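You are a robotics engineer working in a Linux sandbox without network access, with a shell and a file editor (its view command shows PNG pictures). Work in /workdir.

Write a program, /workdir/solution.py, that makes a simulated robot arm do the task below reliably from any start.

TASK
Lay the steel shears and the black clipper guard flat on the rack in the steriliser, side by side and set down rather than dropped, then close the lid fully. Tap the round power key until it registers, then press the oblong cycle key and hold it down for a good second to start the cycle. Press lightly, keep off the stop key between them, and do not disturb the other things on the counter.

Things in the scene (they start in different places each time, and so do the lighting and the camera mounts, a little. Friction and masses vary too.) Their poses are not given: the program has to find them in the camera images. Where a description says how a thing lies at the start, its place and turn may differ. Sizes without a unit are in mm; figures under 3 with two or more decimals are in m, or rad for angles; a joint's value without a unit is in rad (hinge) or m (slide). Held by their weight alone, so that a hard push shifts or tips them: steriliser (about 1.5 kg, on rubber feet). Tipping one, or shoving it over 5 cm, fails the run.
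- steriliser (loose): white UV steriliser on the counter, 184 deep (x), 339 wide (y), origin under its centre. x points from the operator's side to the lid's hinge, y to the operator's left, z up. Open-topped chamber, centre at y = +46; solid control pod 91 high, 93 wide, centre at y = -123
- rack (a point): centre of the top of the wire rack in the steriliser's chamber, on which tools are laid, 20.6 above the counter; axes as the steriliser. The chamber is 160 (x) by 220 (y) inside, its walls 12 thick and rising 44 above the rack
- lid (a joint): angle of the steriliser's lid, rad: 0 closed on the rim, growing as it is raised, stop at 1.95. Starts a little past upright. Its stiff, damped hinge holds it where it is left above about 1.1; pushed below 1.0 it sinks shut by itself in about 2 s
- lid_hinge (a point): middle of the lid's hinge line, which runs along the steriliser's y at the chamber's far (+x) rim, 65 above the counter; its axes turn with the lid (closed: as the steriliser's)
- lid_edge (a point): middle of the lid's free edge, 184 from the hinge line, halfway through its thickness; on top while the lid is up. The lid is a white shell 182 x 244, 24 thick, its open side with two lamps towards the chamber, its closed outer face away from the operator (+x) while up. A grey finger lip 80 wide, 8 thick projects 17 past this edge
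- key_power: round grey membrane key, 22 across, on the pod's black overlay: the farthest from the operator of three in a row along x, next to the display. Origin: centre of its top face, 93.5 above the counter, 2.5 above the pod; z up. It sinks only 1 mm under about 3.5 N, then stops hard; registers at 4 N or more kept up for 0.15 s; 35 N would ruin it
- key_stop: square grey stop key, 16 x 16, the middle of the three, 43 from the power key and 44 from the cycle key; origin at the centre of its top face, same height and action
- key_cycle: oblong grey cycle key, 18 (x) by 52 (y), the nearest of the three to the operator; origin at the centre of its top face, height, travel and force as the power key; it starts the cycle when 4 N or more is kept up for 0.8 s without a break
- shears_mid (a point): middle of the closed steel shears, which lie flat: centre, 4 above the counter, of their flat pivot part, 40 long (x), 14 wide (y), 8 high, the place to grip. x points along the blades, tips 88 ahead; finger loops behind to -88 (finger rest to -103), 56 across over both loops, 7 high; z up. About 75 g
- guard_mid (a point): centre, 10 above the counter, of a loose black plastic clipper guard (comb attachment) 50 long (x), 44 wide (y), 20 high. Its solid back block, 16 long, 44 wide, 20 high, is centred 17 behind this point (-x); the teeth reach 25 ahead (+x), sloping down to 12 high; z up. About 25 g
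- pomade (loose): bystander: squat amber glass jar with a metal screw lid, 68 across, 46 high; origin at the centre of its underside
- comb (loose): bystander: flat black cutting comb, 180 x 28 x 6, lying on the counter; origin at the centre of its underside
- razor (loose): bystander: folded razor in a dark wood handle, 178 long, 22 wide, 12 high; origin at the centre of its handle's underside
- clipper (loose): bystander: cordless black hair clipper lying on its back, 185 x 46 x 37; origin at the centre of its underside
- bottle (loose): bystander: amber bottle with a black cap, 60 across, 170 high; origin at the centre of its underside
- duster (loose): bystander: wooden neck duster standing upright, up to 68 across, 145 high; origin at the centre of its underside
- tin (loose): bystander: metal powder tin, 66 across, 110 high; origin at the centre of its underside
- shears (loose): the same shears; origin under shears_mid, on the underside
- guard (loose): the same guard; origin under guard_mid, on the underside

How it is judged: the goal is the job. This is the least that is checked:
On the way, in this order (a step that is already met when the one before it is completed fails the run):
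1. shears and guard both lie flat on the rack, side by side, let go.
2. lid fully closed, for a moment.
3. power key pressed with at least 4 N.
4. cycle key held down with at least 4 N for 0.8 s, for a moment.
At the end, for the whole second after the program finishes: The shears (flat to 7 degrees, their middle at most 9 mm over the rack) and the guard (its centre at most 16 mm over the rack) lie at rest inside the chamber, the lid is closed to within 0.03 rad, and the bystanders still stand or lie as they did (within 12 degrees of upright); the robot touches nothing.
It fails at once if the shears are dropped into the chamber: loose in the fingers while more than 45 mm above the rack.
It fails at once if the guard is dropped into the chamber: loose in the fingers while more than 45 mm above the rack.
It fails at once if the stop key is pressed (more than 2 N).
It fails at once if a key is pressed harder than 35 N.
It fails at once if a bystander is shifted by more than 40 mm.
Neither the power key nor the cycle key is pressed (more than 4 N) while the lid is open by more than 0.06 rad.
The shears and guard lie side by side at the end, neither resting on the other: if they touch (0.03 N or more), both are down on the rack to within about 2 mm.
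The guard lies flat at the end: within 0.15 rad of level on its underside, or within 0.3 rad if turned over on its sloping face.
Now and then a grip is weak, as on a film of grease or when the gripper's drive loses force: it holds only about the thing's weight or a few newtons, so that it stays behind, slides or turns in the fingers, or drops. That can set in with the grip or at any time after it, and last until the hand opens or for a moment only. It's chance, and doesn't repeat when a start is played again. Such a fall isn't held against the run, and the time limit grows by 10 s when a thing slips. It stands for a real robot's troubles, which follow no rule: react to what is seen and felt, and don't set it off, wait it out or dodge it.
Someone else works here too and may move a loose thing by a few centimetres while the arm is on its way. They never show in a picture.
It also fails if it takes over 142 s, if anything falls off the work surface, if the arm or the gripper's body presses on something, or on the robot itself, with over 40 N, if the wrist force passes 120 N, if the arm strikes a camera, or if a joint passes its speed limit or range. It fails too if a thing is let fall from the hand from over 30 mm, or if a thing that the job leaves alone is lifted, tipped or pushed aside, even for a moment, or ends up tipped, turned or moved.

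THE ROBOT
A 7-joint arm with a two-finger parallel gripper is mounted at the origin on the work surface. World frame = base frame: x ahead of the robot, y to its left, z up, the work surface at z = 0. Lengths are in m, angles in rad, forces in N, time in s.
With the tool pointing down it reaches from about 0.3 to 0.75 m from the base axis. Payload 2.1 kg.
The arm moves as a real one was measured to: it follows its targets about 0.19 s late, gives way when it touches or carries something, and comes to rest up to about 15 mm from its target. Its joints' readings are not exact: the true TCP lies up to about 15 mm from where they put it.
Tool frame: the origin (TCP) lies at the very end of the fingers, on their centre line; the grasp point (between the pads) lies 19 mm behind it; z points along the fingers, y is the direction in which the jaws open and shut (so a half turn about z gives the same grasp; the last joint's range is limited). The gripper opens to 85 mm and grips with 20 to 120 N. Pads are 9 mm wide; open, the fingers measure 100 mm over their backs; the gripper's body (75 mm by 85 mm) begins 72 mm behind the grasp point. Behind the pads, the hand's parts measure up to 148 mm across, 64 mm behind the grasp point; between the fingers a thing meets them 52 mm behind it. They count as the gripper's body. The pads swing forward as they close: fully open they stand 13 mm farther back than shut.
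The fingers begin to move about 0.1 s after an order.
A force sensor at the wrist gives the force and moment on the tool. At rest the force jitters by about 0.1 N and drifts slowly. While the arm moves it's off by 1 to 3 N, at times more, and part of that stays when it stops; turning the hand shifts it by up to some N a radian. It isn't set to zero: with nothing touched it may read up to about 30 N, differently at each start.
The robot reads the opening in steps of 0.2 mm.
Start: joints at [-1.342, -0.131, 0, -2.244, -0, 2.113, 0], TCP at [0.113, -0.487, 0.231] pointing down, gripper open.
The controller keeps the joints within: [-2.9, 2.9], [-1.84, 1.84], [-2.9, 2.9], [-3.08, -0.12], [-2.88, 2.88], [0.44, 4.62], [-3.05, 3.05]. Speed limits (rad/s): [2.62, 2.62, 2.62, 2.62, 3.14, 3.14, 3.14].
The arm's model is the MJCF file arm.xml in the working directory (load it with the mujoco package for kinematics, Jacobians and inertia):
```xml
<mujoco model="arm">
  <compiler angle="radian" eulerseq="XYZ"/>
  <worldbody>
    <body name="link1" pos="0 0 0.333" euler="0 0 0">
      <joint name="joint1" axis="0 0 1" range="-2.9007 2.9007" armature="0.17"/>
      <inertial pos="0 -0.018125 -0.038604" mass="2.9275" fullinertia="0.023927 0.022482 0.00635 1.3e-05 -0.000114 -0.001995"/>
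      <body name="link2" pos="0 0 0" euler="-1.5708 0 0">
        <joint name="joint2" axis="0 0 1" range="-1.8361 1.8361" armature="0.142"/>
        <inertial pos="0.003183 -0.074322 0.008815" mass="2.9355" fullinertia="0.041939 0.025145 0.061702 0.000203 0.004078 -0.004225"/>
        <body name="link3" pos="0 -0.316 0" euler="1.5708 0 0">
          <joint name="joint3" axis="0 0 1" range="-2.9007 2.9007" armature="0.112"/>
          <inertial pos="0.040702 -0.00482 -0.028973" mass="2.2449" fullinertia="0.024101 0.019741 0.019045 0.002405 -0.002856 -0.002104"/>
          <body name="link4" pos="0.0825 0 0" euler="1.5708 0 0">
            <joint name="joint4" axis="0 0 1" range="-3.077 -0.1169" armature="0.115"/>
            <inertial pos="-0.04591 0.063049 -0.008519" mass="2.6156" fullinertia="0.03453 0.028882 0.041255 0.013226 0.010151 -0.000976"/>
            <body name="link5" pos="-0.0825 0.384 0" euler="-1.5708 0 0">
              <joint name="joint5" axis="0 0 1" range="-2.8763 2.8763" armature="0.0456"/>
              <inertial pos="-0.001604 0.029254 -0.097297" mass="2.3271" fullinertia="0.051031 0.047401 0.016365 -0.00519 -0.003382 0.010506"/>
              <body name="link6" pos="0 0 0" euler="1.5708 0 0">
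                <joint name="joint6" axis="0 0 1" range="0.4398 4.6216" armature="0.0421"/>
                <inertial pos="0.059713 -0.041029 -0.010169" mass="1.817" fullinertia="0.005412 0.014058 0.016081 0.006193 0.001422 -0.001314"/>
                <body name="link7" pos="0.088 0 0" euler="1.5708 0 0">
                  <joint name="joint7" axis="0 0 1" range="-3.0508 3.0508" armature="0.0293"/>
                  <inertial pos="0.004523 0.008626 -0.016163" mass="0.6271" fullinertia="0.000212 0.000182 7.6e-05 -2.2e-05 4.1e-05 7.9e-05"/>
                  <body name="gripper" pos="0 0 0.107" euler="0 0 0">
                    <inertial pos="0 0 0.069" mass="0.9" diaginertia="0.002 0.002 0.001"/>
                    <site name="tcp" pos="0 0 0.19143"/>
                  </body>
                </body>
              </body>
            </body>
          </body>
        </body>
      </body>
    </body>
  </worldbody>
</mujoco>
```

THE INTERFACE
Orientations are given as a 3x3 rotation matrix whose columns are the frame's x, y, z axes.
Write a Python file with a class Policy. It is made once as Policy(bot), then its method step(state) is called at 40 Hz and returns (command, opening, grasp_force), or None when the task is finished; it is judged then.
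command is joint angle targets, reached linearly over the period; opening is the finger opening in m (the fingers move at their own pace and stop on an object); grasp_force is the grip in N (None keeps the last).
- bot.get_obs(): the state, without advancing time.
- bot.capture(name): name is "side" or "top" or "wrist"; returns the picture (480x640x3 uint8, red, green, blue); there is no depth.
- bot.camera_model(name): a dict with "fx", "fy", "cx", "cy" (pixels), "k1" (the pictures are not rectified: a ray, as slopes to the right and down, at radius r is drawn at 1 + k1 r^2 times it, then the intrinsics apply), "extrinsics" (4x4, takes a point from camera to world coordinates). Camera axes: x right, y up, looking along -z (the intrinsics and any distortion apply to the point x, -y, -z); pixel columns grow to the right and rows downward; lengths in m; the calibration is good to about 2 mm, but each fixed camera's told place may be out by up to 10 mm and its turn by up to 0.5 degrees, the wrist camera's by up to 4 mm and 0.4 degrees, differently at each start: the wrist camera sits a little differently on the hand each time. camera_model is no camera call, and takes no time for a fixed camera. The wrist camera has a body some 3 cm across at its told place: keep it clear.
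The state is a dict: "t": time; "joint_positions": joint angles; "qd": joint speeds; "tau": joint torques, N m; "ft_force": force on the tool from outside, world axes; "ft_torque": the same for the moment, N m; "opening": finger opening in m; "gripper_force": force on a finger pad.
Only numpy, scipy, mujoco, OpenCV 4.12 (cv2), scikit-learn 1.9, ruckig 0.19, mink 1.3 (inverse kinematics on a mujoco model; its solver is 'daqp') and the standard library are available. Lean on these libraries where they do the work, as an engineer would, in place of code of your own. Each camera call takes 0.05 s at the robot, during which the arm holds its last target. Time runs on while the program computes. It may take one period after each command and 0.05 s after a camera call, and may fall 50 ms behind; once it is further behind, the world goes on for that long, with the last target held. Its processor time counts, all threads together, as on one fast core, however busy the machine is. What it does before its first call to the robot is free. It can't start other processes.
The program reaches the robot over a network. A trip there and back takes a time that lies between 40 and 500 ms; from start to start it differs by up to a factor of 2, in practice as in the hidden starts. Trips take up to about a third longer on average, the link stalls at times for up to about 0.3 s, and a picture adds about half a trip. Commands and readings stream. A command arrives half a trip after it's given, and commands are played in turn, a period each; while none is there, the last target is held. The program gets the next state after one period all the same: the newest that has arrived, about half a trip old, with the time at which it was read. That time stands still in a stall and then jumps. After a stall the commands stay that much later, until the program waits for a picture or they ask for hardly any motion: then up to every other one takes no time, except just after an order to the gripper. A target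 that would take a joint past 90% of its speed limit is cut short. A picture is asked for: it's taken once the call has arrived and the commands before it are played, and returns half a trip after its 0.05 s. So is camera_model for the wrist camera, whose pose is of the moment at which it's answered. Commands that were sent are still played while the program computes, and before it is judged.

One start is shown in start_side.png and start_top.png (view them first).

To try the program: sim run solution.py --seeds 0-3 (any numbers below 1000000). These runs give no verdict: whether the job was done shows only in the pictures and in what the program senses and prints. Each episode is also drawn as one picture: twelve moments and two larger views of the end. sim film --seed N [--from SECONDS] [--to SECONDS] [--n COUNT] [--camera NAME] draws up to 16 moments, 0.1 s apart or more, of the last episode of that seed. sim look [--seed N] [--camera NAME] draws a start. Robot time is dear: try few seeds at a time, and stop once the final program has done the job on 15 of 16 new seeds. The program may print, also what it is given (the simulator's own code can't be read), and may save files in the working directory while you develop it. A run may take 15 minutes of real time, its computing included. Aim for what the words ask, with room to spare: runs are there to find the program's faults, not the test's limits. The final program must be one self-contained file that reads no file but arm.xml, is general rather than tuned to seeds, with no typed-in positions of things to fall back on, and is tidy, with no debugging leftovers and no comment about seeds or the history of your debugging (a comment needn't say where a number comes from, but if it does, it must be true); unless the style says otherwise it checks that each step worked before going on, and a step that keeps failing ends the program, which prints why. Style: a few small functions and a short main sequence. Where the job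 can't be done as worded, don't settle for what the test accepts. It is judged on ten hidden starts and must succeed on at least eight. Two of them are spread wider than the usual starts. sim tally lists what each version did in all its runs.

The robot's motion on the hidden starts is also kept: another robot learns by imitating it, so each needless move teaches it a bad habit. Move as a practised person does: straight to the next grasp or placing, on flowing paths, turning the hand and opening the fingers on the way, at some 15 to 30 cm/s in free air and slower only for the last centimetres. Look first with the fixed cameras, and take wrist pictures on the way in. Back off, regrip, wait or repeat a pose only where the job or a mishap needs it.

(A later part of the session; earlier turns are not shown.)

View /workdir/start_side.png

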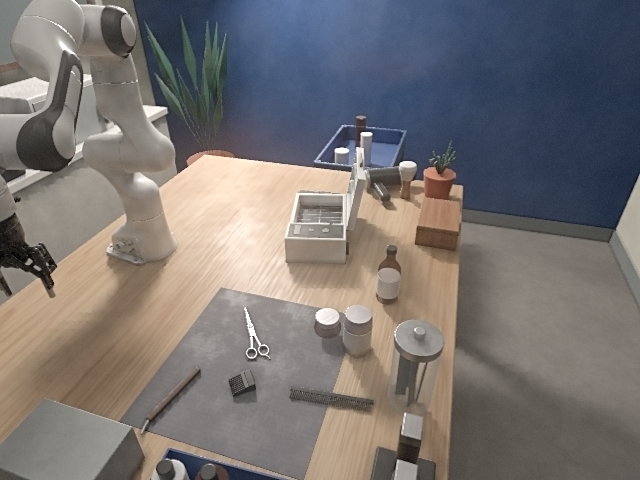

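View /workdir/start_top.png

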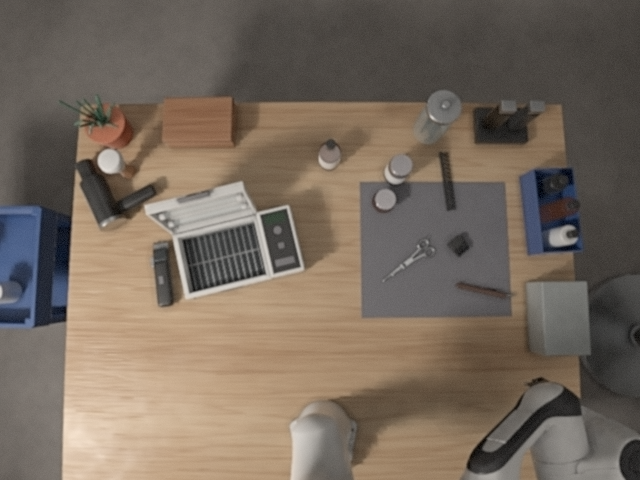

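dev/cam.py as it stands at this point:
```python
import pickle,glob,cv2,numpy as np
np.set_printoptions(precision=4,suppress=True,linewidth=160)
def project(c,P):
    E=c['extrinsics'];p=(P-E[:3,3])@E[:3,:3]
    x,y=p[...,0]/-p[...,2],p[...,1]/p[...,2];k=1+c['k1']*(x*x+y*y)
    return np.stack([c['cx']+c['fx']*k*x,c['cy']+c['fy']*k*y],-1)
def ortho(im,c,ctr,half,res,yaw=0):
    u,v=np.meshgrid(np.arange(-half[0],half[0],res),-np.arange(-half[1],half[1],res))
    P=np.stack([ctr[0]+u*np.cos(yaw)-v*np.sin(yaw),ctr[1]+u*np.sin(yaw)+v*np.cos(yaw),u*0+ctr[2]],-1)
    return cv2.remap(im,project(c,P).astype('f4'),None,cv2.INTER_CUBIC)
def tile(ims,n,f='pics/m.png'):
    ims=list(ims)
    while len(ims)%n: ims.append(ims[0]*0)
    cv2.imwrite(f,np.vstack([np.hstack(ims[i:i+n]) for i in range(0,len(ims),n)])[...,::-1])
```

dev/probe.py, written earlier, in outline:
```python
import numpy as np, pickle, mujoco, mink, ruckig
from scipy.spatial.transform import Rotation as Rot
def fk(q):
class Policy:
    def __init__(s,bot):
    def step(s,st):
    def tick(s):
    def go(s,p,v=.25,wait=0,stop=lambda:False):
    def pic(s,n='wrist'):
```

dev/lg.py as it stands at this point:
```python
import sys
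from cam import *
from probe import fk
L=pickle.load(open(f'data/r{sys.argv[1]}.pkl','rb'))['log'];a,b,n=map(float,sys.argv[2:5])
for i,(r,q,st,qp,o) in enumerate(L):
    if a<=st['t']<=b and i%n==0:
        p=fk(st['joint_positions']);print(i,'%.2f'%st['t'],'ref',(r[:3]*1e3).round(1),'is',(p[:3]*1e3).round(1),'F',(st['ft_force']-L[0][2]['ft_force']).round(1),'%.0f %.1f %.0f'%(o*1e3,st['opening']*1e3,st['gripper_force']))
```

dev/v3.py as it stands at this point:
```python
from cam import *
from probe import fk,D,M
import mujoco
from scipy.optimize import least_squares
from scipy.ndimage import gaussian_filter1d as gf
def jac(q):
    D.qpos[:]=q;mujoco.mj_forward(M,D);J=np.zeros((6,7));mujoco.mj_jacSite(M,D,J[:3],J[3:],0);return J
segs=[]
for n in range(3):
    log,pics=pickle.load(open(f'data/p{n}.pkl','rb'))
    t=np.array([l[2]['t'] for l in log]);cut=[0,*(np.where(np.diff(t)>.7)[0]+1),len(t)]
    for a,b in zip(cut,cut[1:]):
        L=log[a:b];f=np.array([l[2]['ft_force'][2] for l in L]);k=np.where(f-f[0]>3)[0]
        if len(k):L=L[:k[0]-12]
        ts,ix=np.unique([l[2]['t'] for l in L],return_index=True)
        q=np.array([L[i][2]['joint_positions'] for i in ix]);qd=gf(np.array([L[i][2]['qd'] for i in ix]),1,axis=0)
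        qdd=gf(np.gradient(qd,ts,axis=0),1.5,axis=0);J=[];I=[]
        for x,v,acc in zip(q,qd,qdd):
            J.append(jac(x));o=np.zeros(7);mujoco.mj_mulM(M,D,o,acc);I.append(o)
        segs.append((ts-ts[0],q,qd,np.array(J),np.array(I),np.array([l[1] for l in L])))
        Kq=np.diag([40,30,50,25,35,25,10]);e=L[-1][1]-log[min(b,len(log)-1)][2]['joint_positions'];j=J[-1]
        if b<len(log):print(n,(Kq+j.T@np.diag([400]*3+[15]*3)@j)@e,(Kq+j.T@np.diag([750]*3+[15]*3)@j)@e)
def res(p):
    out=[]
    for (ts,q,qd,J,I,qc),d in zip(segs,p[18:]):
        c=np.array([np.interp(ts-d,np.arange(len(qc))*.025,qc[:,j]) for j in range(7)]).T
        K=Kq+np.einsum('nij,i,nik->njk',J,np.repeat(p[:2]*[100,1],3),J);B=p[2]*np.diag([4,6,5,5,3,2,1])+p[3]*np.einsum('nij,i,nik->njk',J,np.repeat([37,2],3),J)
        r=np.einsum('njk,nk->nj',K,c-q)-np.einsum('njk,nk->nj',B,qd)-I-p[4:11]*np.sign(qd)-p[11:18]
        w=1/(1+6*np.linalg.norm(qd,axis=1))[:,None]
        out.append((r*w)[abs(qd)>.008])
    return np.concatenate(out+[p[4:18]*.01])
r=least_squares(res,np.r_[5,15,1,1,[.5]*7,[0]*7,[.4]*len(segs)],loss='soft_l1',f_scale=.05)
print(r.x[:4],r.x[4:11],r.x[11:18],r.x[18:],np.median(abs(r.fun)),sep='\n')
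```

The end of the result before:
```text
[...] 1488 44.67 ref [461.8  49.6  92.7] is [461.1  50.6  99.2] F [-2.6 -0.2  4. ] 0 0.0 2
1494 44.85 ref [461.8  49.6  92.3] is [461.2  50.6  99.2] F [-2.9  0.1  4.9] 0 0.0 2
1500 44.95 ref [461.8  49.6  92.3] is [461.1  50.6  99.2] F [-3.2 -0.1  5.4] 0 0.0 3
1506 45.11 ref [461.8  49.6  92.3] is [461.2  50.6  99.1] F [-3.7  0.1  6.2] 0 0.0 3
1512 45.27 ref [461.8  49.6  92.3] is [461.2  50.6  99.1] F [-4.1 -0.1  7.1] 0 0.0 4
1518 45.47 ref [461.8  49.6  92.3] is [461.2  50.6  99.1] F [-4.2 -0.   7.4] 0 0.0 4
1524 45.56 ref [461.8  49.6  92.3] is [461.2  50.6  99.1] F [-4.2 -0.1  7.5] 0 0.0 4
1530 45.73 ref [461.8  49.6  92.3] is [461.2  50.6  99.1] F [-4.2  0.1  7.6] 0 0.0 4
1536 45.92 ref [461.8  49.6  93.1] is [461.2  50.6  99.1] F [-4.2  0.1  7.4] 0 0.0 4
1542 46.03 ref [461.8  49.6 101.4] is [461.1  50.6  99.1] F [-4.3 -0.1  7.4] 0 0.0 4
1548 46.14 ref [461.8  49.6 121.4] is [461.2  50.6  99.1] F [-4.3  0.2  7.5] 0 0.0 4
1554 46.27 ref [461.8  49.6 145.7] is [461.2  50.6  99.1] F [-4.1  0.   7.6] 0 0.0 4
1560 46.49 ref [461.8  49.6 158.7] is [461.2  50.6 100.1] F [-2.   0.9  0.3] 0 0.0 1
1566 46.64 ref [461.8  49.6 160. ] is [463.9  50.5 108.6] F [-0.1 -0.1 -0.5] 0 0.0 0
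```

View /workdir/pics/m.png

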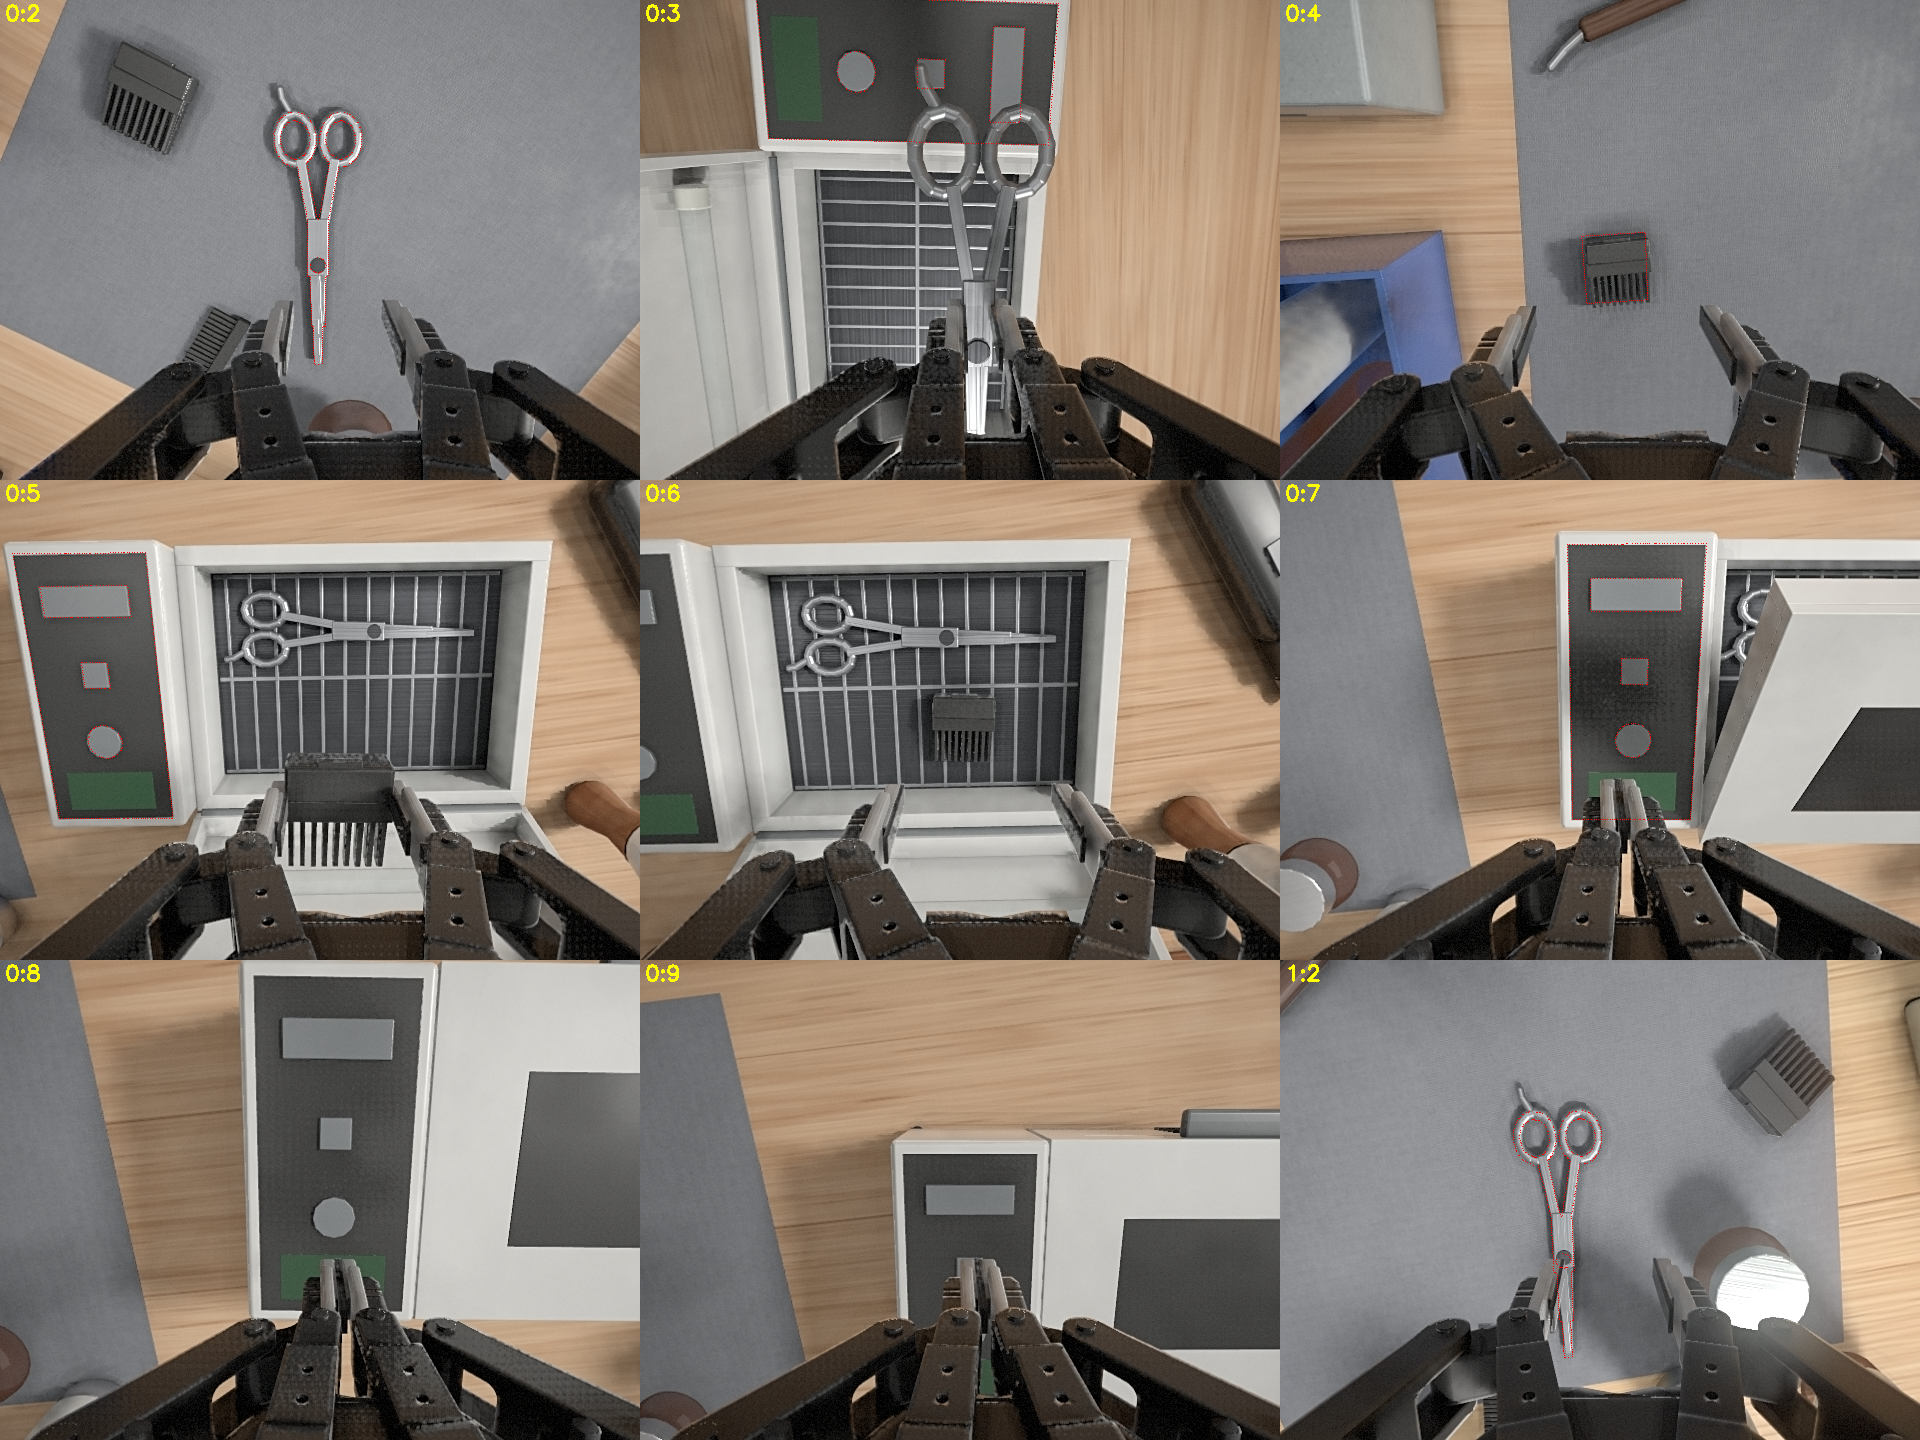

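```bash
cd /workdir; cat > dev/fit.py <<'E'
from cam import *
from probe import fk,D,M
import mujoco,sys
from scipy.optimize import least_squares
from scipy.signal import lfilter
from scipy.ndimage import gaussian_filter1d as gf
def jac(q):
    D.qpos[:]=q;mujoco.mj_forward(M,D);J=np.zeros((6,7));mujoco.mj_jacSite(M,D,J[:3],J[3:],0);return J
segs=[]
for f in sys.argv[1:]:
    d=pickle.load(open(f,'rb'));log=d['log'] if isinstance(d,dict) else d[0]
    t=np.array([l[2]['t'] for l in log]);cut=[0,*(np.where(np.diff(t)>.7)[0]+1),len(t)] if not isinstance(d,dict) else sorted({p[2] for p in d['pics']})
    for a,b in zip(cut,cut[1:]):
        L=log[a+1:b];F=np.array([l[2]['ft_force'] for l in L]);k=np.where(abs(F-F[0]).max(1)>3.5)[0]
        if len(k):L=L[:max(k[0]-12,0)]
        if len(L)<45:continue
        ts,ix=np.unique([l[2]['t'] for l in L],return_index=True)
        tt=np.arange(ts[0],ts[-1],.0125);I=lambda key:np.array([np.interp(tt,ts,[L[i][2][key][j] for i in ix]) for j in range(7)]).T
        q=I('joint_positions');qd=I('qd');J=[];Ms=[];C=[]
        for x,v in zip(q,qd):
            D.qvel[:]=0;jac(x);g=D.qfrc_bias.copy();D.qvel[:]=v;J.append(jac(x));C.append(D.qfrc_bias-g);m=np.zeros((7,7))
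            for j in range(7):mujoco.mj_mulM(M,D,m[j],np.eye(7)[j])
            Ms.append(m)
        qdd=gf(np.gradient(qd,tt,axis=0),2,axis=0)
        segs.append((tt-tt[0],q,gf(qd,1,axis=0),np.array(J),np.einsum('nij,nj->ni',Ms,qdd)+C,np.array([l[1] for l in L])))
print(len(segs))
Kq0=np.array([40,30,50,25,35,25,10.]);B0=np.array([4,6,5,5,3,2,1.])
def res(p):
    out=[];kx,kr,bx,br,tau=p[:5];kq,bq,f,b=p[5:12],p[12:19],p[19:26],p[26:33];al=np.exp(-.025/max(tau,1e-3))
    for (ts,q,qd,J,I,qc),d in zip(segs,p[33:]):
        qc=qc[0]+lfilter([1-al],[1,-al],qc-qc[0],axis=0)
        c=np.array([np.interp(ts-d,np.arange(len(qc))*.025,qc[:,j]) for j in range(7)]).T
        JT=J.transpose(0,2,1);K=np.diag(Kq0*kq)+(JT*np.repeat([kx*100,kr],3))@J;B=np.diag(B0*bq)+(JT*np.repeat([bx*10,br],3))@J
        r=np.einsum('njk,nk->nj',K,c-q)-np.einsum('njk,nk->nj',B,qd)-I-f*np.sign(qd)-b
        out.append((r/(1+2*np.linalg.norm(qd,axis=1))[:,None])[abs(qd)>.008])
    return np.concatenate(out+[p[19:33]*.03,(p[5:19]-1)*.5])
r=least_squares(res,np.r_[5,15,3.7,2,.04,[1]*14,[.5]*7,[0]*7,[.4]*len(segs)],loss='soft_l1',f_scale=.1,max_nfev=40)
x=r.x;print(x[:5],x[5:12]*Kq0,x[12:19]*B0,x[19:26],x[26:33],x[33:].round(2),np.median(abs(r.fun)),sep='\n')
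E
python dev/fit.py data/p?.pkl data/r0.pkl data/r1.pkl; sed -i 's/(p\[5:19\]-1)\*.5/(p[5:12]-1)*3000,(p[12:19]-1)*.5/' dev/fit.py;  python dev/fit.py data/p?.pkl data/r0.pkl data/r1.pkl; python dev/lg.py 0 11.2 35 8
```

```text
27
[ 1.4944  1.1398  1.1284 -0.0164  0.2639]
[ 21.2575  29.5907 -59.628   -3.4459  33.4684   7.8922   0.1601]
[ 0.8799  3.8508  6.077  -0.0193  1.932   0.7265  0.1213]
[0.2663 0.6906 0.3097 0.1694 0.4625 0.228  0.0173]
[-0.0471 -0.2595 -0.0217  0.3112 -0.4681  0.0976 -0.0125]
[0.14 0.34 0.31 0.32 0.3  0.35 0.19 0.29 0.36 0.4  0.39 0.35 0.22 0.38 0.32 0.29 0.34 0.36 0.35 0.37 0.29 0.29 0.4  0.39 0.26 0.32 0.34]
0.04987014088380358
27
[1.9148 2.2744 0.9531 0.0982 0.1887]
[40.     30.0001 50.     24.9999 35.     25.     10.    ]
[3.1241 4.2822 4.6693 5.3345 2.3611 1.8254 0.9311]
[0.347  0.6958 0.3793 0.5641 0.5129 0.5685 0.1766]
[-0.0895 -0.2732  0.019   0.3529 -0.5129  0.1245 -0.0341]
[0.22 0.42 0.39 0.4  0.38 0.42 0.27 0.37 0.43 0.47 0.45 0.43 0.3  0.42 0.4  0.37 0.39 0.42 0.43 0.45 0.38 0.37 0.49 0.46 0.35 0.4  0.42]
0.082180341664885
304 11.36 ref [489.5 144.2 194.5] is [489.4 144.  191.7] F [-0.6 -0.7 -0.8] 0 10.4 52
312 11.60 ref [490.9 154.8 184.6] is [489.4 144.  191.7] F [-0.6 -0.8 -0.9] 0 10.4 52
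320 11.79 ref [494.  176.8 164.1] is [489.4 144.  191.7] F [-0.3 -0.9 -1.2] 0 10.4 52
328 12.01 ref [497.1 199.6 142.5] is [489.6 146.1 189.4] F [-0.4 -2.3 -0.8] 0 10.4 52
336 12.22 ref [499.1 214.  117.3] is [490.9 166.5 171.8] F [-0.1 -1.9  0.4] 0 10.4 52
344 12.38 ref [499.4 215.7  86.4] is [490.3 189.3 149. ] F [-0.9  0.4 -1.7] 0 10.4 52
352 12.60 ref [499.4 215.7  56. ] is [492.7 208.8 127.4] F [0.1 0.3 0. ] 0 10.4 52
360 12.82 ref [499.4 215.7  40. ] is [496.1 217.9 101.3] F [-0.7 -1.  -0.7] 0 10.4 52
368 13.02 ref [499.4 215.7  36.5] is [495.3 215.8  68. ] F [ 0.3 -2.3 -1.3] 0 10.4 52
376 13.19 ref [499.4 215.7  33.7] is [494.4 214.3  41.2] F [-0.2 -0.5 -1.1] 0 10.4 52
384 13.41 ref [499.4 215.7  32.1] is [494.7 214.3  29.2] F [-0.2 -0.8 -0.9] 0 10.4 52
392 13.60 ref [499.4 215.7  29.7] is [495.8 214.8  29.9] F [-0.7 -0.9 -0.8] 32 10.4 52
400 13.72 ref [499.4 215.7  28.6] is [495.8 214.8  29.9] F [-1.2 -1.1 -0.8] 32 10.4 52
408 14.02 ref [499.4 215.7  37.4] is [496.9 215.2  29. ] F [-0.8 -0.8 -0.4] 32 10.4 52
416 14.19 ref [499.4 215.7  79.2] is [496.4 215.1  27.7] F [-0.4 -0.5  0.3] 32 30.1 0
424 14.39 ref [499.3 211.7 129. ] is [496.6 215.   27.4] F [-1.3 -0.8  1. ] 68 31.9 1
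432 14.62 ref [499.  178.1 148.5] is [497.5 215.4  37.7] F [-1.  -1.7 -2.1] 68 31.9 0
440 14.82 ref [498.4 125.1 148. ] is [503.  217.9  89.4] F [-0.8  0.2  0.6] 68 33.5 0
448 14.98 ref [497.9  71.4 146.8] is [505.4 214.4 143.4] F [-1.   1.1  1.4] 68 57.8 0
456 15.22 ref [497.3  17.7 145.7] is [505.5 163.1 162.4] F [0.2 0.2 0.6] 68 68.0 0
464 15.38 ref [496.7 -36.  144.5] is [502.7 105.6 146.9] F [ 0.1 -2.6 -0.1] 68 68.0 0
472 15.61 ref [496.2 -89.7 143.3] is [499.6  42.8 140.5] F [ 0.9 -1.3 -0.1] 68 68.0 0
480 15.76 ref [ 495.6 -143.3  142.1] is [498.2   3.9 141.8] F [ 1.3 -0.7 -0.2] 68 68.0 0
488 16.01 ref [ 495.1 -197.   140.9] is [494.5 -63.  141.9] F [-1.5 -0.5  1.3] 68 68.0 0
496 16.16 ref [ 494.5 -250.7  139.8] is [ 493.  -103.   142.4] F [-0.5 -0.9  0.2] 68 68.0 0
504 16.39 ref [ 493.9 -304.4  138.6] is [ 490.7 -164.6  143. ] F [-2.  -2.2  0.5] 68 68.0 0
512 16.61 ref [ 493.4 -358.1  137.4] is [ 488.6 -221.7  142.3] F [-0.5 -0.8 -0.1] 68 68.0 0
520 16.77 ref [ 492.8 -411.8  136.2] is [ 487.2 -263.2  141.6] F [-1.5 -0.3  0.5] 68 68.0 0
528 17.02 ref [ 492.3 -463.1  135.1] is [ 485.1 -328.5  140.7] F [-0.9 -0.6  0.7] 68 68.0 0
536 17.22 ref [ 492.  -487.6  134.5] is [ 483.5 -380.5  139.9] F [-0.4 -0.7 -0.9] 68 68.0 0
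544 17.41 ref [ 492.  -489.   134.5] is [ 481.9 -430.1  139.2] F [-1.  -0.2 -1.3] 68 68.0 0
552 18.36 ref [ 492.2 -488.9  133.1] is [ 492.7 -489.   131.6] F [-0.4 -0.1  0. ] 68 68.0 0
560 18.52 ref [ 494.3 -488.1  116.5] is [ 492.7 -489.   131.6] F [-0.5 -0.4  0.2] 68 68.0 0
568 18.78 ref [ 497.9 -486.6   86.7] is [ 492.7 -489.1  131.6] F [-0.6 -0.3  0.2] 68 68.0 0
576 18.98 ref [ 500.  -485.7   56.4] is [ 492.9 -489.   128.9] F [-0.4 -0.7  0.7] 68 68.0 0
584 19.17 ref [ 500.2 -485.7   27.1] is [ 494.4 -486.5  108.6] F [-1.  -1.   1.4] 68 68.0 0
592 19.38 ref [ 500.2 -485.7    9.5] is [ 497.7 -482.2   67.8] F [-0.6 -0.7 -1. ] 68 68.0 0
600 19.57 ref [ 500.2 -485.7    5.5] is [ 498.5 -481.6   37.9] F [-0.3 -0.8 -0.3] 68 68.0 0
608 19.78 ref [ 500.2 -485.7    2.7] is [ 497.4 -480.5    8.6] F [-0.4 -0.1 -0.8] 68 68.0 0
616 19.97 ref [ 500.2 -485.7    3.2] is [ 498.2 -481.7    4.4] F [-0.3 -0.7  0.4] 68 68.0 0
624 20.13 ref [ 500.2 -485.7   10.3] is [ 498.  -481.6    3.5] F [-0.6 -0.5  0.2] 0 68.0 0
632 20.38 ref [ 500.2 -485.7   12.9] is [ 498.2 -481.8    3.3] F [-3.1  2.2  3.9] 0 68.0 2
640 20.53 ref [ 500.2 -485.7   12.9] is [ 498.3 -481.9    3.6] F [-0.3 -0.2 -0. ] 0 68.0 0
648 20.76 ref [ 500.2 -485.7   21.6] is [ 499.4 -483.     8.9] F [-0.9 -0.3 -1. ] 0 64.4 0
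656 20.98 ref [ 500.2 -485.7   62.4] is [ 500.9 -484.4   14.5] F [-0.3 -0.9  0.1] 0 41.2 52
664 21.12 ref [ 500.6 -480.4  111.9] is [ 500.8 -484.3   14.3] F [-0.5 -0.2 -0.3] 0 41.2 52
672 21.38 ref [ 503.4 -448.   144.6] is [ 499.9 -483.4   21. ] F [-1.2  0.4 -2.5] 0 41.2 52
680 21.53 ref [ 507.4 -402.2  169.1] is [ 501.3 -484.7   53.5] F [-2.3  0.5 -1.2] 0 41.2 52
688 21.77 ref [ 511.5 -354.9  189.5] is [ 505.  -482.4  131.4] F [-0.6 -0.3  1.3] 0 41.2 52
696 21.98 ref [ 516. -303.  195.] is [ 512.5 -444.7  160.9] F [-1.4 -1.2  1. ] 0 41.2 52
704 22.15 ref [ 520.7 -249.3  195. ] is [ 520.2 -395.1  172.8] F [-0.1  0.3 -1.8] 0 41.2 52
712 22.38 ref [ 525.4 -195.7  195. ] is [ 525.3 -338.1  194.5] F [-0.6  0.4  0.2] 0 41.2 52
720 22.58 ref [ 530.  -142.1  195. ] is [ 526.5 -285.7  196.7] F [-1.2  1.7  0.3] 0 41.2 52
728 22.73 ref [534.7 -88.5 195. ] is [ 525.4 -260.   193.1] F [-1.6 -0.8  1.2] 0 41.2 52
736 22.94 ref [539.3 -34.8 195. ] is [ 528.1 -214.6  189.9] F [-1.9  0.6  0.4] 0 41.2 52
744 23.18 ref [544.   18.8 195. ] is [ 534.5 -144.7  191. ] F [-1.9  0.4 -1.2] 0 41.2 52
752 23.37 ref [548.7  72.4 195. ] is [537.  -94.3 191.9] F [0.1 0.8 0.5] 0 41.2 52
760 23.52 ref [553.3 126.  195. ] is [538.7 -52.1 192.3] F [-0.1  1.1 -1.8] 0 41.2 52
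768 23.77 ref [556.9 167.5 195. ] is [541.8  14.8 192.9] F [-0.3  1.1  1.2] 0 41.2 52
776 23.98 ref [557.7 176.3 195. ] is [544.2  68.2 194.2] F [ 0.7 -1.6 -0.3] 0 41.2 52
784 24.91 ref [557.7 176.4 195. ] is [558.7 176.6 191.9] F [-0.8 -0.3 -0.5] 0 41.2 52
792 25.11 ref [557.5 181.2 189.7] is [558.8 176.4 191.9] F [-0.6 -0.1 -0.4] 0 41.2 52
800 25.37 ref [556.7 199.1 170.1] is [558.8 176.4 191.9] F [-0.6 -0.  -0.1] 0 41.2 52
808 25.52 ref [555.7 220.3 146.5] is [558.7 176.5 191.8] F [-0.2 -0.5 -0.2] 0 41.2 52
816 25.76 ref [555.1 233.7 120. ] is [556.8 187.6 180.1] F [-0.7 -0.3  1.9] 0 41.2 52
824 25.78 ref [555.  235.3  89. ] is [556.3 190.3 177.3] F [-0.6 -0.1  0.3] 0 41.2 52
832 26.17 ref [555.  235.3  58.6] is [549.2 232.7 126.4] F [-0.6  0.4 -1.9] 0 41.2 52
840 26.35 ref [555.  235.3  42.6] is [550.6 236.4 116.6] F [-0.2 -0.8  0.3] 0 41.2 52
848 26.52 ref [555.  235.3  39.1] is [552.4 237.2 100.3] F [-0.3  1.  -0. ] 0 41.2 52
856 26.75 ref [555.  235.3  36.3] is [550.8 234.5  62.2] F [-1.  -1.3 -0.8] 0 41.2 52
864 26.92 ref [555.  235.3  33.5] is [550.1 233.5  38. ] F [-0.5  0.5 -1.5] 0 41.2 52
872 27.16 ref [555.  235.3  30.7] is [551.7 234.1  33.9] F [-0.5 -0.3 -0.3] 0 41.2 52
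880 27.35 ref [555.  235.3  27.9] is [551.7 234.1  33.8] F [-0.3 -0.1 -0.4] 0 41.2 52
888 27.57 ref [555.  235.3  25.1] is [551.7 234.1  32.9] F [-1.  -0.3  1.5] 0 41.2 52
896 27.72 ref [555.  235.3  23.1] is [553.3 234.8  32.7] F [-1.4 -0.4  2.9] 0 41.2 52
904 27.92 ref [555.  235.3  27. ] is [554.4 235.2  32.6] F [-1.5 -0.8  4.2] 62 41.2 52
912 28.16 ref [555.  235.3  32.4] is [555.1 235.5  32.6] F [-1.8 -0.8  5.9] 62 41.2 53
920 28.32 ref [555.  235.3  34. ] is [555.8 235.7  32.5] F [-2.1 -0.9  7.3] 62 41.2 53
928 28.42 ref [555.  235.3  57.9] is [555.9 235.8  32.5] F [-2.1 -0.6  7.3] 62 41.2 53
936 28.77 ref [555.  235.3 107.4] is [555.5 235.7  32.8] F [-0.7 -0.2  0. ] 62 61.6 0
944 28.95 ref [555.  235.3 144.1] is [555.7 235.7  33. ] F [-0.4  0.1  0.1] 62 62.0 0
952 29.16 ref [555.  235.3 150. ] is [555.3 235.5  35.5] F [ 0.3 -0.8 -1.1] 62 62.0 0
960 30.07 ref [555.  235.1 150.2] is [554.1 235.3 153. ] F [-0.4 -0.3 -0.3] 0 62.0 0
968 30.30 ref [558.4 227.9 164. ] is [554.1 235.2 150.8] F [-0.4 -0.1 -0. ] 0 62.0 0
976 30.52 ref [568.3 206.3 205.3] is [554.2 235.3 150.8] F [-0.4 -0.2  0.2] 0 62.0 0
984 30.73 ref [579.5 181.9 251.8] is [554.8 235.  151. ] F [-1.   0.4 -0.4] 0 47.4 0
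992 30.93 ref [593.7 158.1 294.6] is [562.5 226.9 165.1] F [-0.3  0.1 -1.4] 0 17.4 0
1000 31.11 ref [630.  139.5 309.9] is [576.7 202.7 210.4] F [-0.7 -0.9 -0.5] 0 0.0 0
1008 31.31 ref [680.8 124.2 307. ] is [587.8 174.4 268.6] F [ 0.1  1.  -0.8] 0 0.0 0
1016 31.50 ref [726.2 110.7 300.4] is [598.4 151.8 311.9] F [-3.   0.5  2. ] 0 0.0 0
1024 31.74 ref [741.4 106.2 277.7] is [641.5 129.  321.6] F [-1.4  1.5  1.5] 0 0.0 0
1032 31.82 ref [741.7 106.1 247.1] is [660.9 123.3 315. ] F [0.8 0.5 0.3] 0 0.0 0
1040 32.11 ref [739.8 106.4 219.7] is [731.2 104.1 292. ] F [ 0.5 -0.   0.5] 0 0.0 0
1048 32.25 ref [723.9 108.4 217.4] is [744.2 101.8 275.4] F [ 0.8 -0.3 -2. ] 0 0.0 0
1056 32.53 ref [697.4 111.7 228.8] is [743.7 104.4 243.5] F [-0.5  0.4  0.4] 0 0.0 0
1064 32.73 ref [669.  115.2 236.3] is [740.4 105.1 213.5] F [ 0.2 -0.  -0.3] 0 0.0 0
1072 32.93 ref [639.8 118.9 239.3] is [732.1 108.8 200. ] F [ 0.3 -1.  -1.9] 0 0.0 0
1080 33.09 ref [610.6 122.6 237.4] is [716.9 114.7 213.5] F [ 0.2  1.  -0.2] 0 0.0 0
1088 33.33 ref [582.  126.2 231. ] is [682.9 120.1 235.4] F [ 2.9  0.2 -0.2] 0 -0.0 1
1096 33.52 ref [554.8 129.3 220.1] is [657.7 123.2 240.6] F [ 1.7 -0.1  2.1] 0 -0.0 2
1104 33.72 ref [534.4 116.3 212.5] is [628.9 126.6 242.3] F [1.9 0.1 3.1] 0 -0.0 2
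1112 33.91 ref [525.   71.4 217.2] is [599.8 130.  239.1] F [ 1.9 -0.6  4.6] 0 -0.0 1
1120 34.14 ref [526.1  38.3 213.1] is [563.8 133.6 224. ] F [ 1.  -0.7  2.8] 0 -0.0 1
1128 34.33 ref [536.7  33.1 196.8] is [536.1 127.3 209.7] F [-1.3  3.2 -1.8] 0 -0.0 1
1136 34.39 ref [539.3  32.7 192.9] is [527.9 118.3 207.4] F [-3.2  1.9 -1.2] 0 -0.0 0
```

```bash
cd /workdir; cat > dev/fwd.py <<'E'
import os;os.environ['OMP_NUM_THREADS']=os.environ['OPENBLAS_NUM_THREADS']='1'
from cam import *
import mujoco,sys
from multiprocessing import Pool
from scipy.optimize import least_squares
M=mujoco.MjModel.from_xml_path('arm.xml');M.opt.gravity[:]=0;M.opt.timestep=h=.025/3;D=mujoco.MjData(M);J=np.zeros((6,7))
P0=np.r_[40,30,50,25,35,25,10, 4,6,5,5,3,2,1, 400,15,37,2, .5,.9,.5,.9,.5,.7,.4, .05]
class Sim:
    def __init__(s,x,q,c=None):
        s.p=p=P0*np.exp(x[:26]);s.b=x[26:33];mujoco.mj_resetData(M,D);D.qpos[:]=q;M.dof_frictionloss[:]=p[18:25];M.dof_damping[:]=p[7:14]
        s.f=(q if c is None else c).copy();s.last=s.f.copy();s.kx=np.repeat(p[14:16],3);s.bx=np.repeat(p[16:18],3);s.a=1-np.exp(-h/p[25])
    def step(s,c):
        for k in(1,2,3):
            s.f+=s.a*(s.last+(c-s.last)*k/3-s.f);mujoco.mj_step1(M,D);mujoco.mj_jacSite(M,D,J[:3],J[3:],0);e=s.f-D.qpos
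            D.qfrc_applied[:]=s.p[:7]*e+J.T@(s.kx*(J@e)-s.bx*(J@D.qvel))+s.b;mujoco.mj_step2(M,D)
        s.last=c;return D.qpos.copy()
segs=[]
def load(files):
  for f in files:
    d=pickle.load(open(f,'rb'));log=d['log'] if isinstance(d,dict) else d[0]
    t=np.array([l[2]['t'] for l in log]);cut=[0,*(np.where(np.diff(t)>.7)[0]+1),len(t)] if not isinstance(d,dict) else sorted({p[2] for p in d['pics']})
    for a,b in zip(cut,cut[1:]):
        L=log[a+1:b];F=np.array([l[2]['ft_force'] for l in L]);G=np.array([l[2]['gripper_force'] for l in L]);k=np.where((F-F[0])[:,2]>2.8)[0];end=log[b+1][2]['joint_positions'] if b+1<len(log) else None
        if len(k):L=L[:max(k[0]-2,0)];end=None
        if len(L)<45 or abs(L[0][2]['qd']).max()>.05:continue
        ts,ix=np.unique([l[2]['t'] for l in L],return_index=True);q=np.array([L[i][2]['joint_positions'] for i in ix]);Js=[]
        for x in q:D.qpos[:]=x;mujoco.mj_forward(M,D);mujoco.mj_jacSite(M,D,J[:3],J[3:],0);Js.append(np.vstack([J[:3],.15*np.eye(7)]))
        segs.append((ts-ts[0],q,np.array(Js),np.array([l[1] for l in L]),end))
def res(x):
    out=[]
    for ts,q,Js,qc,end in segs:
        s=Sim(x,q[0],qc[0]);Q=np.array([q[0]]+[s.step(c) for c in [*qc,*[qc[-1]]*12]]);T=np.arange(len(Q))*.025
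        from scipy.interpolate import interp1d
        f=interp1d(T,Q,axis=0,bounds_error=False,fill_value=(Q[0],Q[-1]));ds=np.arange(.1,.8,.02);d=np.full(len(ts),ds[abs(f(ts-ds[:,None])-q).sum((1,2)).argmin()])
        from scipy.ndimage import gaussian_filter1d as gf
        for _ in range(3):
            v=(f(ts-d+.01)-f(ts-d-.01))/.02;e=f(ts-d)-q;d+=gf((e*v).sum(1),12)/(gf((v*v).sum(1),12)+.003)
        out.append(np.einsum('nij,nj->ni',Js,f(ts-d)-q)[::2].ravel()*1e3)
        if end is not None:out.append(Js[-1]@(Q[-1]-end)*2e3)
    return np.concatenate(out+[x*2])
if __name__=='__main__':
    load(sys.argv[1:]);pool=Pool(4)
    def jac(x):
        R=pool.map(res,[x,*(x+.02*np.eye(33))]);return (np.array(R[1:])-R[0]).T/.02
    r0=res(np.zeros(33));print(len(segs),r0.std())
    r=least_squares(res,np.zeros(33),jac,loss='soft_l1',max_nfev=25);p=P0*np.exp(r.x[:26]);np.save('data/x.npy',r.x)
    print(p[:7],p[7:14],p[14:18],p[18:25],p[25],r.x[26:],r.fun.std(),sep='\n')
E
time python dev/fwd.py data/p?.pkl data/r0.pkl data/r1.pkl
```

```text
25 1.1373681694939248
[93.2898 51.5003 92.2377 12.4697 24.4161 66.0371  2.2455]
[  11.7959   10.1976    5.4535    4.4608 1928.0556    8.1503    0.2748]
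[298.8947  11.2413  26.3737   1.4843]
[0.8633 1.1648 0.705  0.7498 0.3171 1.3791 0.2571]
0.025801238057000953
[ 0.1473  0.6172 -0.173  -0.5109 -0.1399 -0.1436 -0.0098]
0.6148131597657974

real	0m24.819s
user	1m19.820s
sys	0m0.155s
```

```bash
cd /workdir; cp data/x.npy data/x_free.npy; sed -i 's/out+\[x\*2\]/out+[x*np.r_[[150]*7,[40]*7,[20]*4,[4]*15]]/' dev/fwd.py; python dev/fwd.py data/p?.pkl data/r0.pkl data/r1.pkl
cat > dev/ff.py <<'E'
from fwd import *
import mink
M2=mujoco.MjModel.from_xml_path('arm.xml');q0=np.array([-1.342,-.131,0,-2.244,0,2.113,0]);X=np.load('data/x.npy');p=P0*np.exp(X[:26])
W=[((.55,-.3,.125,.5),.27,1),((.57,-.32,.06,.5),.16,0),((.57,-.32,.01,.5),.16,0),((.57,-.32,0,.5),.014,1),((.57,-.32,.125,.5),.27,0),((.55,-.22,.195,.7),.27,0),((.49,.14,.195,1.5),.27,1),((.5,.21,.12,1.5),.16,0),((.5,.21,.035,1.5),.16,0),((.5,.21,.025,1.5),.014,1),((.5,.21,.15,1.5),.27,0),((.4,-.45,.125,0),.27,1),((.42,-.45,.06,-1),.16,0),((.42,-.45,.01,-1),.16,1),((.42,-.45,.15,-1),.27,0),((.55,.17,.195,0),.27,1)]
def plan(n):
    c=mink.Configuration(M2,q0);ft=mink.FrameTask('tcp','site',1,.5);pt=mink.PostureTask(M2,[0,0,.05,0,0,0,0]);pt.set_target(q0);g=np.array([.1135,-.4872,.2315,-1.342]);G=[g]*n;stops=[];slow=[]
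    for w,v,st in W:
        k=int(max(np.linalg.norm(w[:3]-g[:3])/v,abs(w[3]-g[3])/1.7)/.025)+2;G+=list(np.linspace(g,w,k)[1:]);g=np.array(w)
        if st:G+=[g]*(n+16);stops.append(len(G)-n-16)
    H=np.hanning(n+2)[1:-1];H/=H.sum();out=[];G=np.array(G)
    for i in range(len(G)-n):
        r=H@G[i:i+n];ft.set_target(mink.SE3.from_rotation_and_translation(mink.SO3.from_rpy_radians(np.pi,0,r[3]),r[:3]));v=mink.solve_ik(c,[ft,pt],.025,'daqp',damping=1e-4);c.integrate_inplace(v,.025)
        out.append((r,c.q.copy(),v,c.get_frame_jacobian('tcp','site'),c.get_inertia_matrix()))
    return out,stops
c=mink.Configuration(M2)
def fk(q):c.update(q);return c.data.site_xpos[0].copy()
for n in(20,28):
  out,stops=plan(n)
  for name in('old',(1,1,1),(1,1,.8),(.8,.8,.9),(1,0,.9),(0,0,.9)):
    for x in (X,np.load('data/x_free.npy')):
        s=Sim(x,q0);E=[];pv=0
        for r,q,v,j,I in out:
            if name=='old':u=q+.14*v+np.linalg.solve(np.diag(P0[:7])+j.T@np.diag([300]*3+[12]*3)@j,np.array([.5,.75,0,.8,0,.75,.35])*np.tanh(v/.01))
            else:u=q+np.linalg.solve(np.diag(p[:7])+j.T@np.diag(np.repeat(p[14:16],3))@j,name[0]*(p[7:14]*v+j.T@(np.repeat(p[16:18],3)*(j@v)))+name[1]*I@(v-pv)/.025+name[2]*p[18:25]*np.tanh(v/.01)-X[26:])
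            pv=v;E.append((fk(s.step(u))-r[:3])*1e3)
        E=np.array(E);print(n,name,'drift',np.array([np.linalg.norm(E[k+2]-E[k+11]) for k in stops]).round(1),'err',np.array([np.linalg.norm(E[k+11]) for k in stops]).round(1),'creep',abs(E[stops[1]-30:stops[1]]).max(0).round(1))
E
python dev/ff.py
```

```text
25 1.1373681694939248
[44.5621 38.6898 50.0257 17.335  34.9992 47.3988  9.9569]
[5.4746 8.142  4.9955 5.0693 3.0089 5.4351 1.2032]
[311.0289  18.1444  31.736    2.6055]
[0.6454 1.0101 0.6756 0.7766 0.9704 1.1278 0.4952]
0.027681434776974347
[ 0.0706  0.6382 -0.0726 -0.6273 -0.0942 -0.2396 -0.0039]
1.294557695697907
20 old drift [7.  0.2 7.2 0.2 7.1 3.3 6.8] err [5.8 2.5 3.7 3.4 4.3 6.2 3.4] creep [3.9 1.8 9. ]
20 old drift [5.5 0.1 6.  0.1 5.6 3.7 5.7] err [5.7 2.4 3.7 3.6 3.9 6.1 2.9] creep [4.7 2.  9.3]
20 (1, 1, 1) drift [0.  0.  0.1 0.  0.  0.  0. ] err [1.2 0.4 0.4 0.3 1.1 0.8 0.9] creep [0.4 0.2 0.8]
20 (1, 1, 1) drift [0.3 0.  0.2 0.  0.4 0.2 0.2] err [1.5 0.2 0.8 0.2 1.6 1.  1.5] creep [0.4 0.3 0.6]
20 (1, 1, 0.8) drift [0.1 0.1 0.1 0.1 0.1 0.2 0.1] err [0.5 1.7 0.8 1.1 0.3 1.  0.5] creep [1.2 1.  1.8]
20 (1, 1, 0.8) drift [0.4 0.2 0.3 0.1 0.4 0.4 0.3] err [1.  1.4 0.8 1.  1.  1.3 1.2] creep [1.3 0.9 1.6]
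20 (0.8, 0.8, 0.9) drift [0.1 0.1 0.2 0.  0.1 0.2 0.1] err [1.  1.7 0.8 0.9 1.  1.4 0.8] creep [1.3 1.  1.2]
20 (0.8, 0.8, 0.9) drift [0.3 0.2 0.2 0.  0.3 0.4 0.2] err [1.1 1.5 0.5 0.7 0.9 1.6 1. ] creep [1.8 1.1 0.8]
20 (1, 0, 0.9) drift [6.2 0.1 5.5 0.1 5.8 3.6 5.4] err [6.  0.6 2.  0.8 6.  3.7 4. ] creep [1.3 0.4 6.9]
20 (1, 0, 0.9) drift [5.2 0.1 4.1 0.1 4.6 3.9 4.4] err [5.9 0.9 2.2 0.6 6.3 3.6 4.2] creep [2.  0.6 7.2]
20 (0, 0, 0.9) drift [1.3 0.2 0.9 0.1 1.4 1.9 1. ] err [4.8 2.8 3.8 2.2 4.9 3.3 4.1] creep [2.8 2.1 2.5]
20 (0, 0, 0.9) drift [1.1 0.2 0.6 0.2 1.1 3.1 0.9] err [4.1 2.6 2.8 2.  4.2 3.3 3.4] creep [3.8 2.4 2.2]
28 old drift [3.6 0.1 3.8 0.1 3.7 1.4 3.5] err [5.4 2.5 3.9 3.6 4.2 6.1 3.6] creep [3.1 1.6 6.2]
28 old drift [2.5 0.1 2.7 0.1 2.6 1.2 2.6] err [5.1 2.5 4.  3.8 3.9 6.2 3.3] creep [3.5 1.5 6.3]
28 (1, 1, 1) drift [0.  0.  0.  0.1 0.1 0.  0.1] err [0.7 0.5 0.1 0.4 0.7 0.3 0.5] creep [0.4 0.3 0.6]
28 (1, 1, 1) drift [0.3 0.  0.2 0.  0.4 0.1 0.2] err [1.1 0.3 0.8 0.3 1.1 0.4 1.1] creep [0.5 0.1 0.4]
28 (1, 1, 0.8) drift [0.1 0.1 0.2 0.1 0.1 0.2 0.1] err [0.4 1.8 1.  1.3 0.4 1.4 0.7] creep [1.2 1.  1.6]
28 (1, 1, 0.8) drift [0.4 0.1 0.3 0.1 0.4 0.3 0.3] err [1.  1.5 1.  1.2 0.8 1.4 1.1] creep [1.3 0.9 1.4]
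28 (0.8, 0.8, 0.9) drift [0.1 0.1 0.1 0.  0.1 0.2 0. ] err [0.9 1.7 0.9 1.  0.9 1.4 0.7] creep [1.2 1.  1.3]
28 (0.8, 0.8, 0.9) drift [0.2 0.1 0.2 0.  0.2 0.3 0.1] err [1.  1.5 0.6 0.8 0.8 1.6 0.8] creep [1.5 0.9 1. ]
28 (1, 0, 0.9) drift [3.3 0.1 2.8 0.1 3.  1.8 2.7] err [5.2 0.7 2.2 0.9 5.1 3.5 3.5] creep [0.7 0.2 4.2]
28 (1, 0, 0.9) drift [2.5 0.1 2.  0.1 2.1 1.7 2.1] err [5.  0.7 2.2 0.7 5.3 3.6 3.4] creep [1.2 0.4 4.3]
28 (0, 0, 0.9) drift [0.8 0.1 0.7 0.1 0.8 1.3 0.7] err [3.8 2.8 3.  2.1 3.8 3.  3.2] creep [2.5 2.  2.2]
28 (0, 0, 0.9) drift [0.6 0.2 0.4 0.1 0.6 1.9 0.6] err [3.4 2.6 2.1 1.9 3.2 3.  2.7] creep [3.2 2.1 1.9]
```

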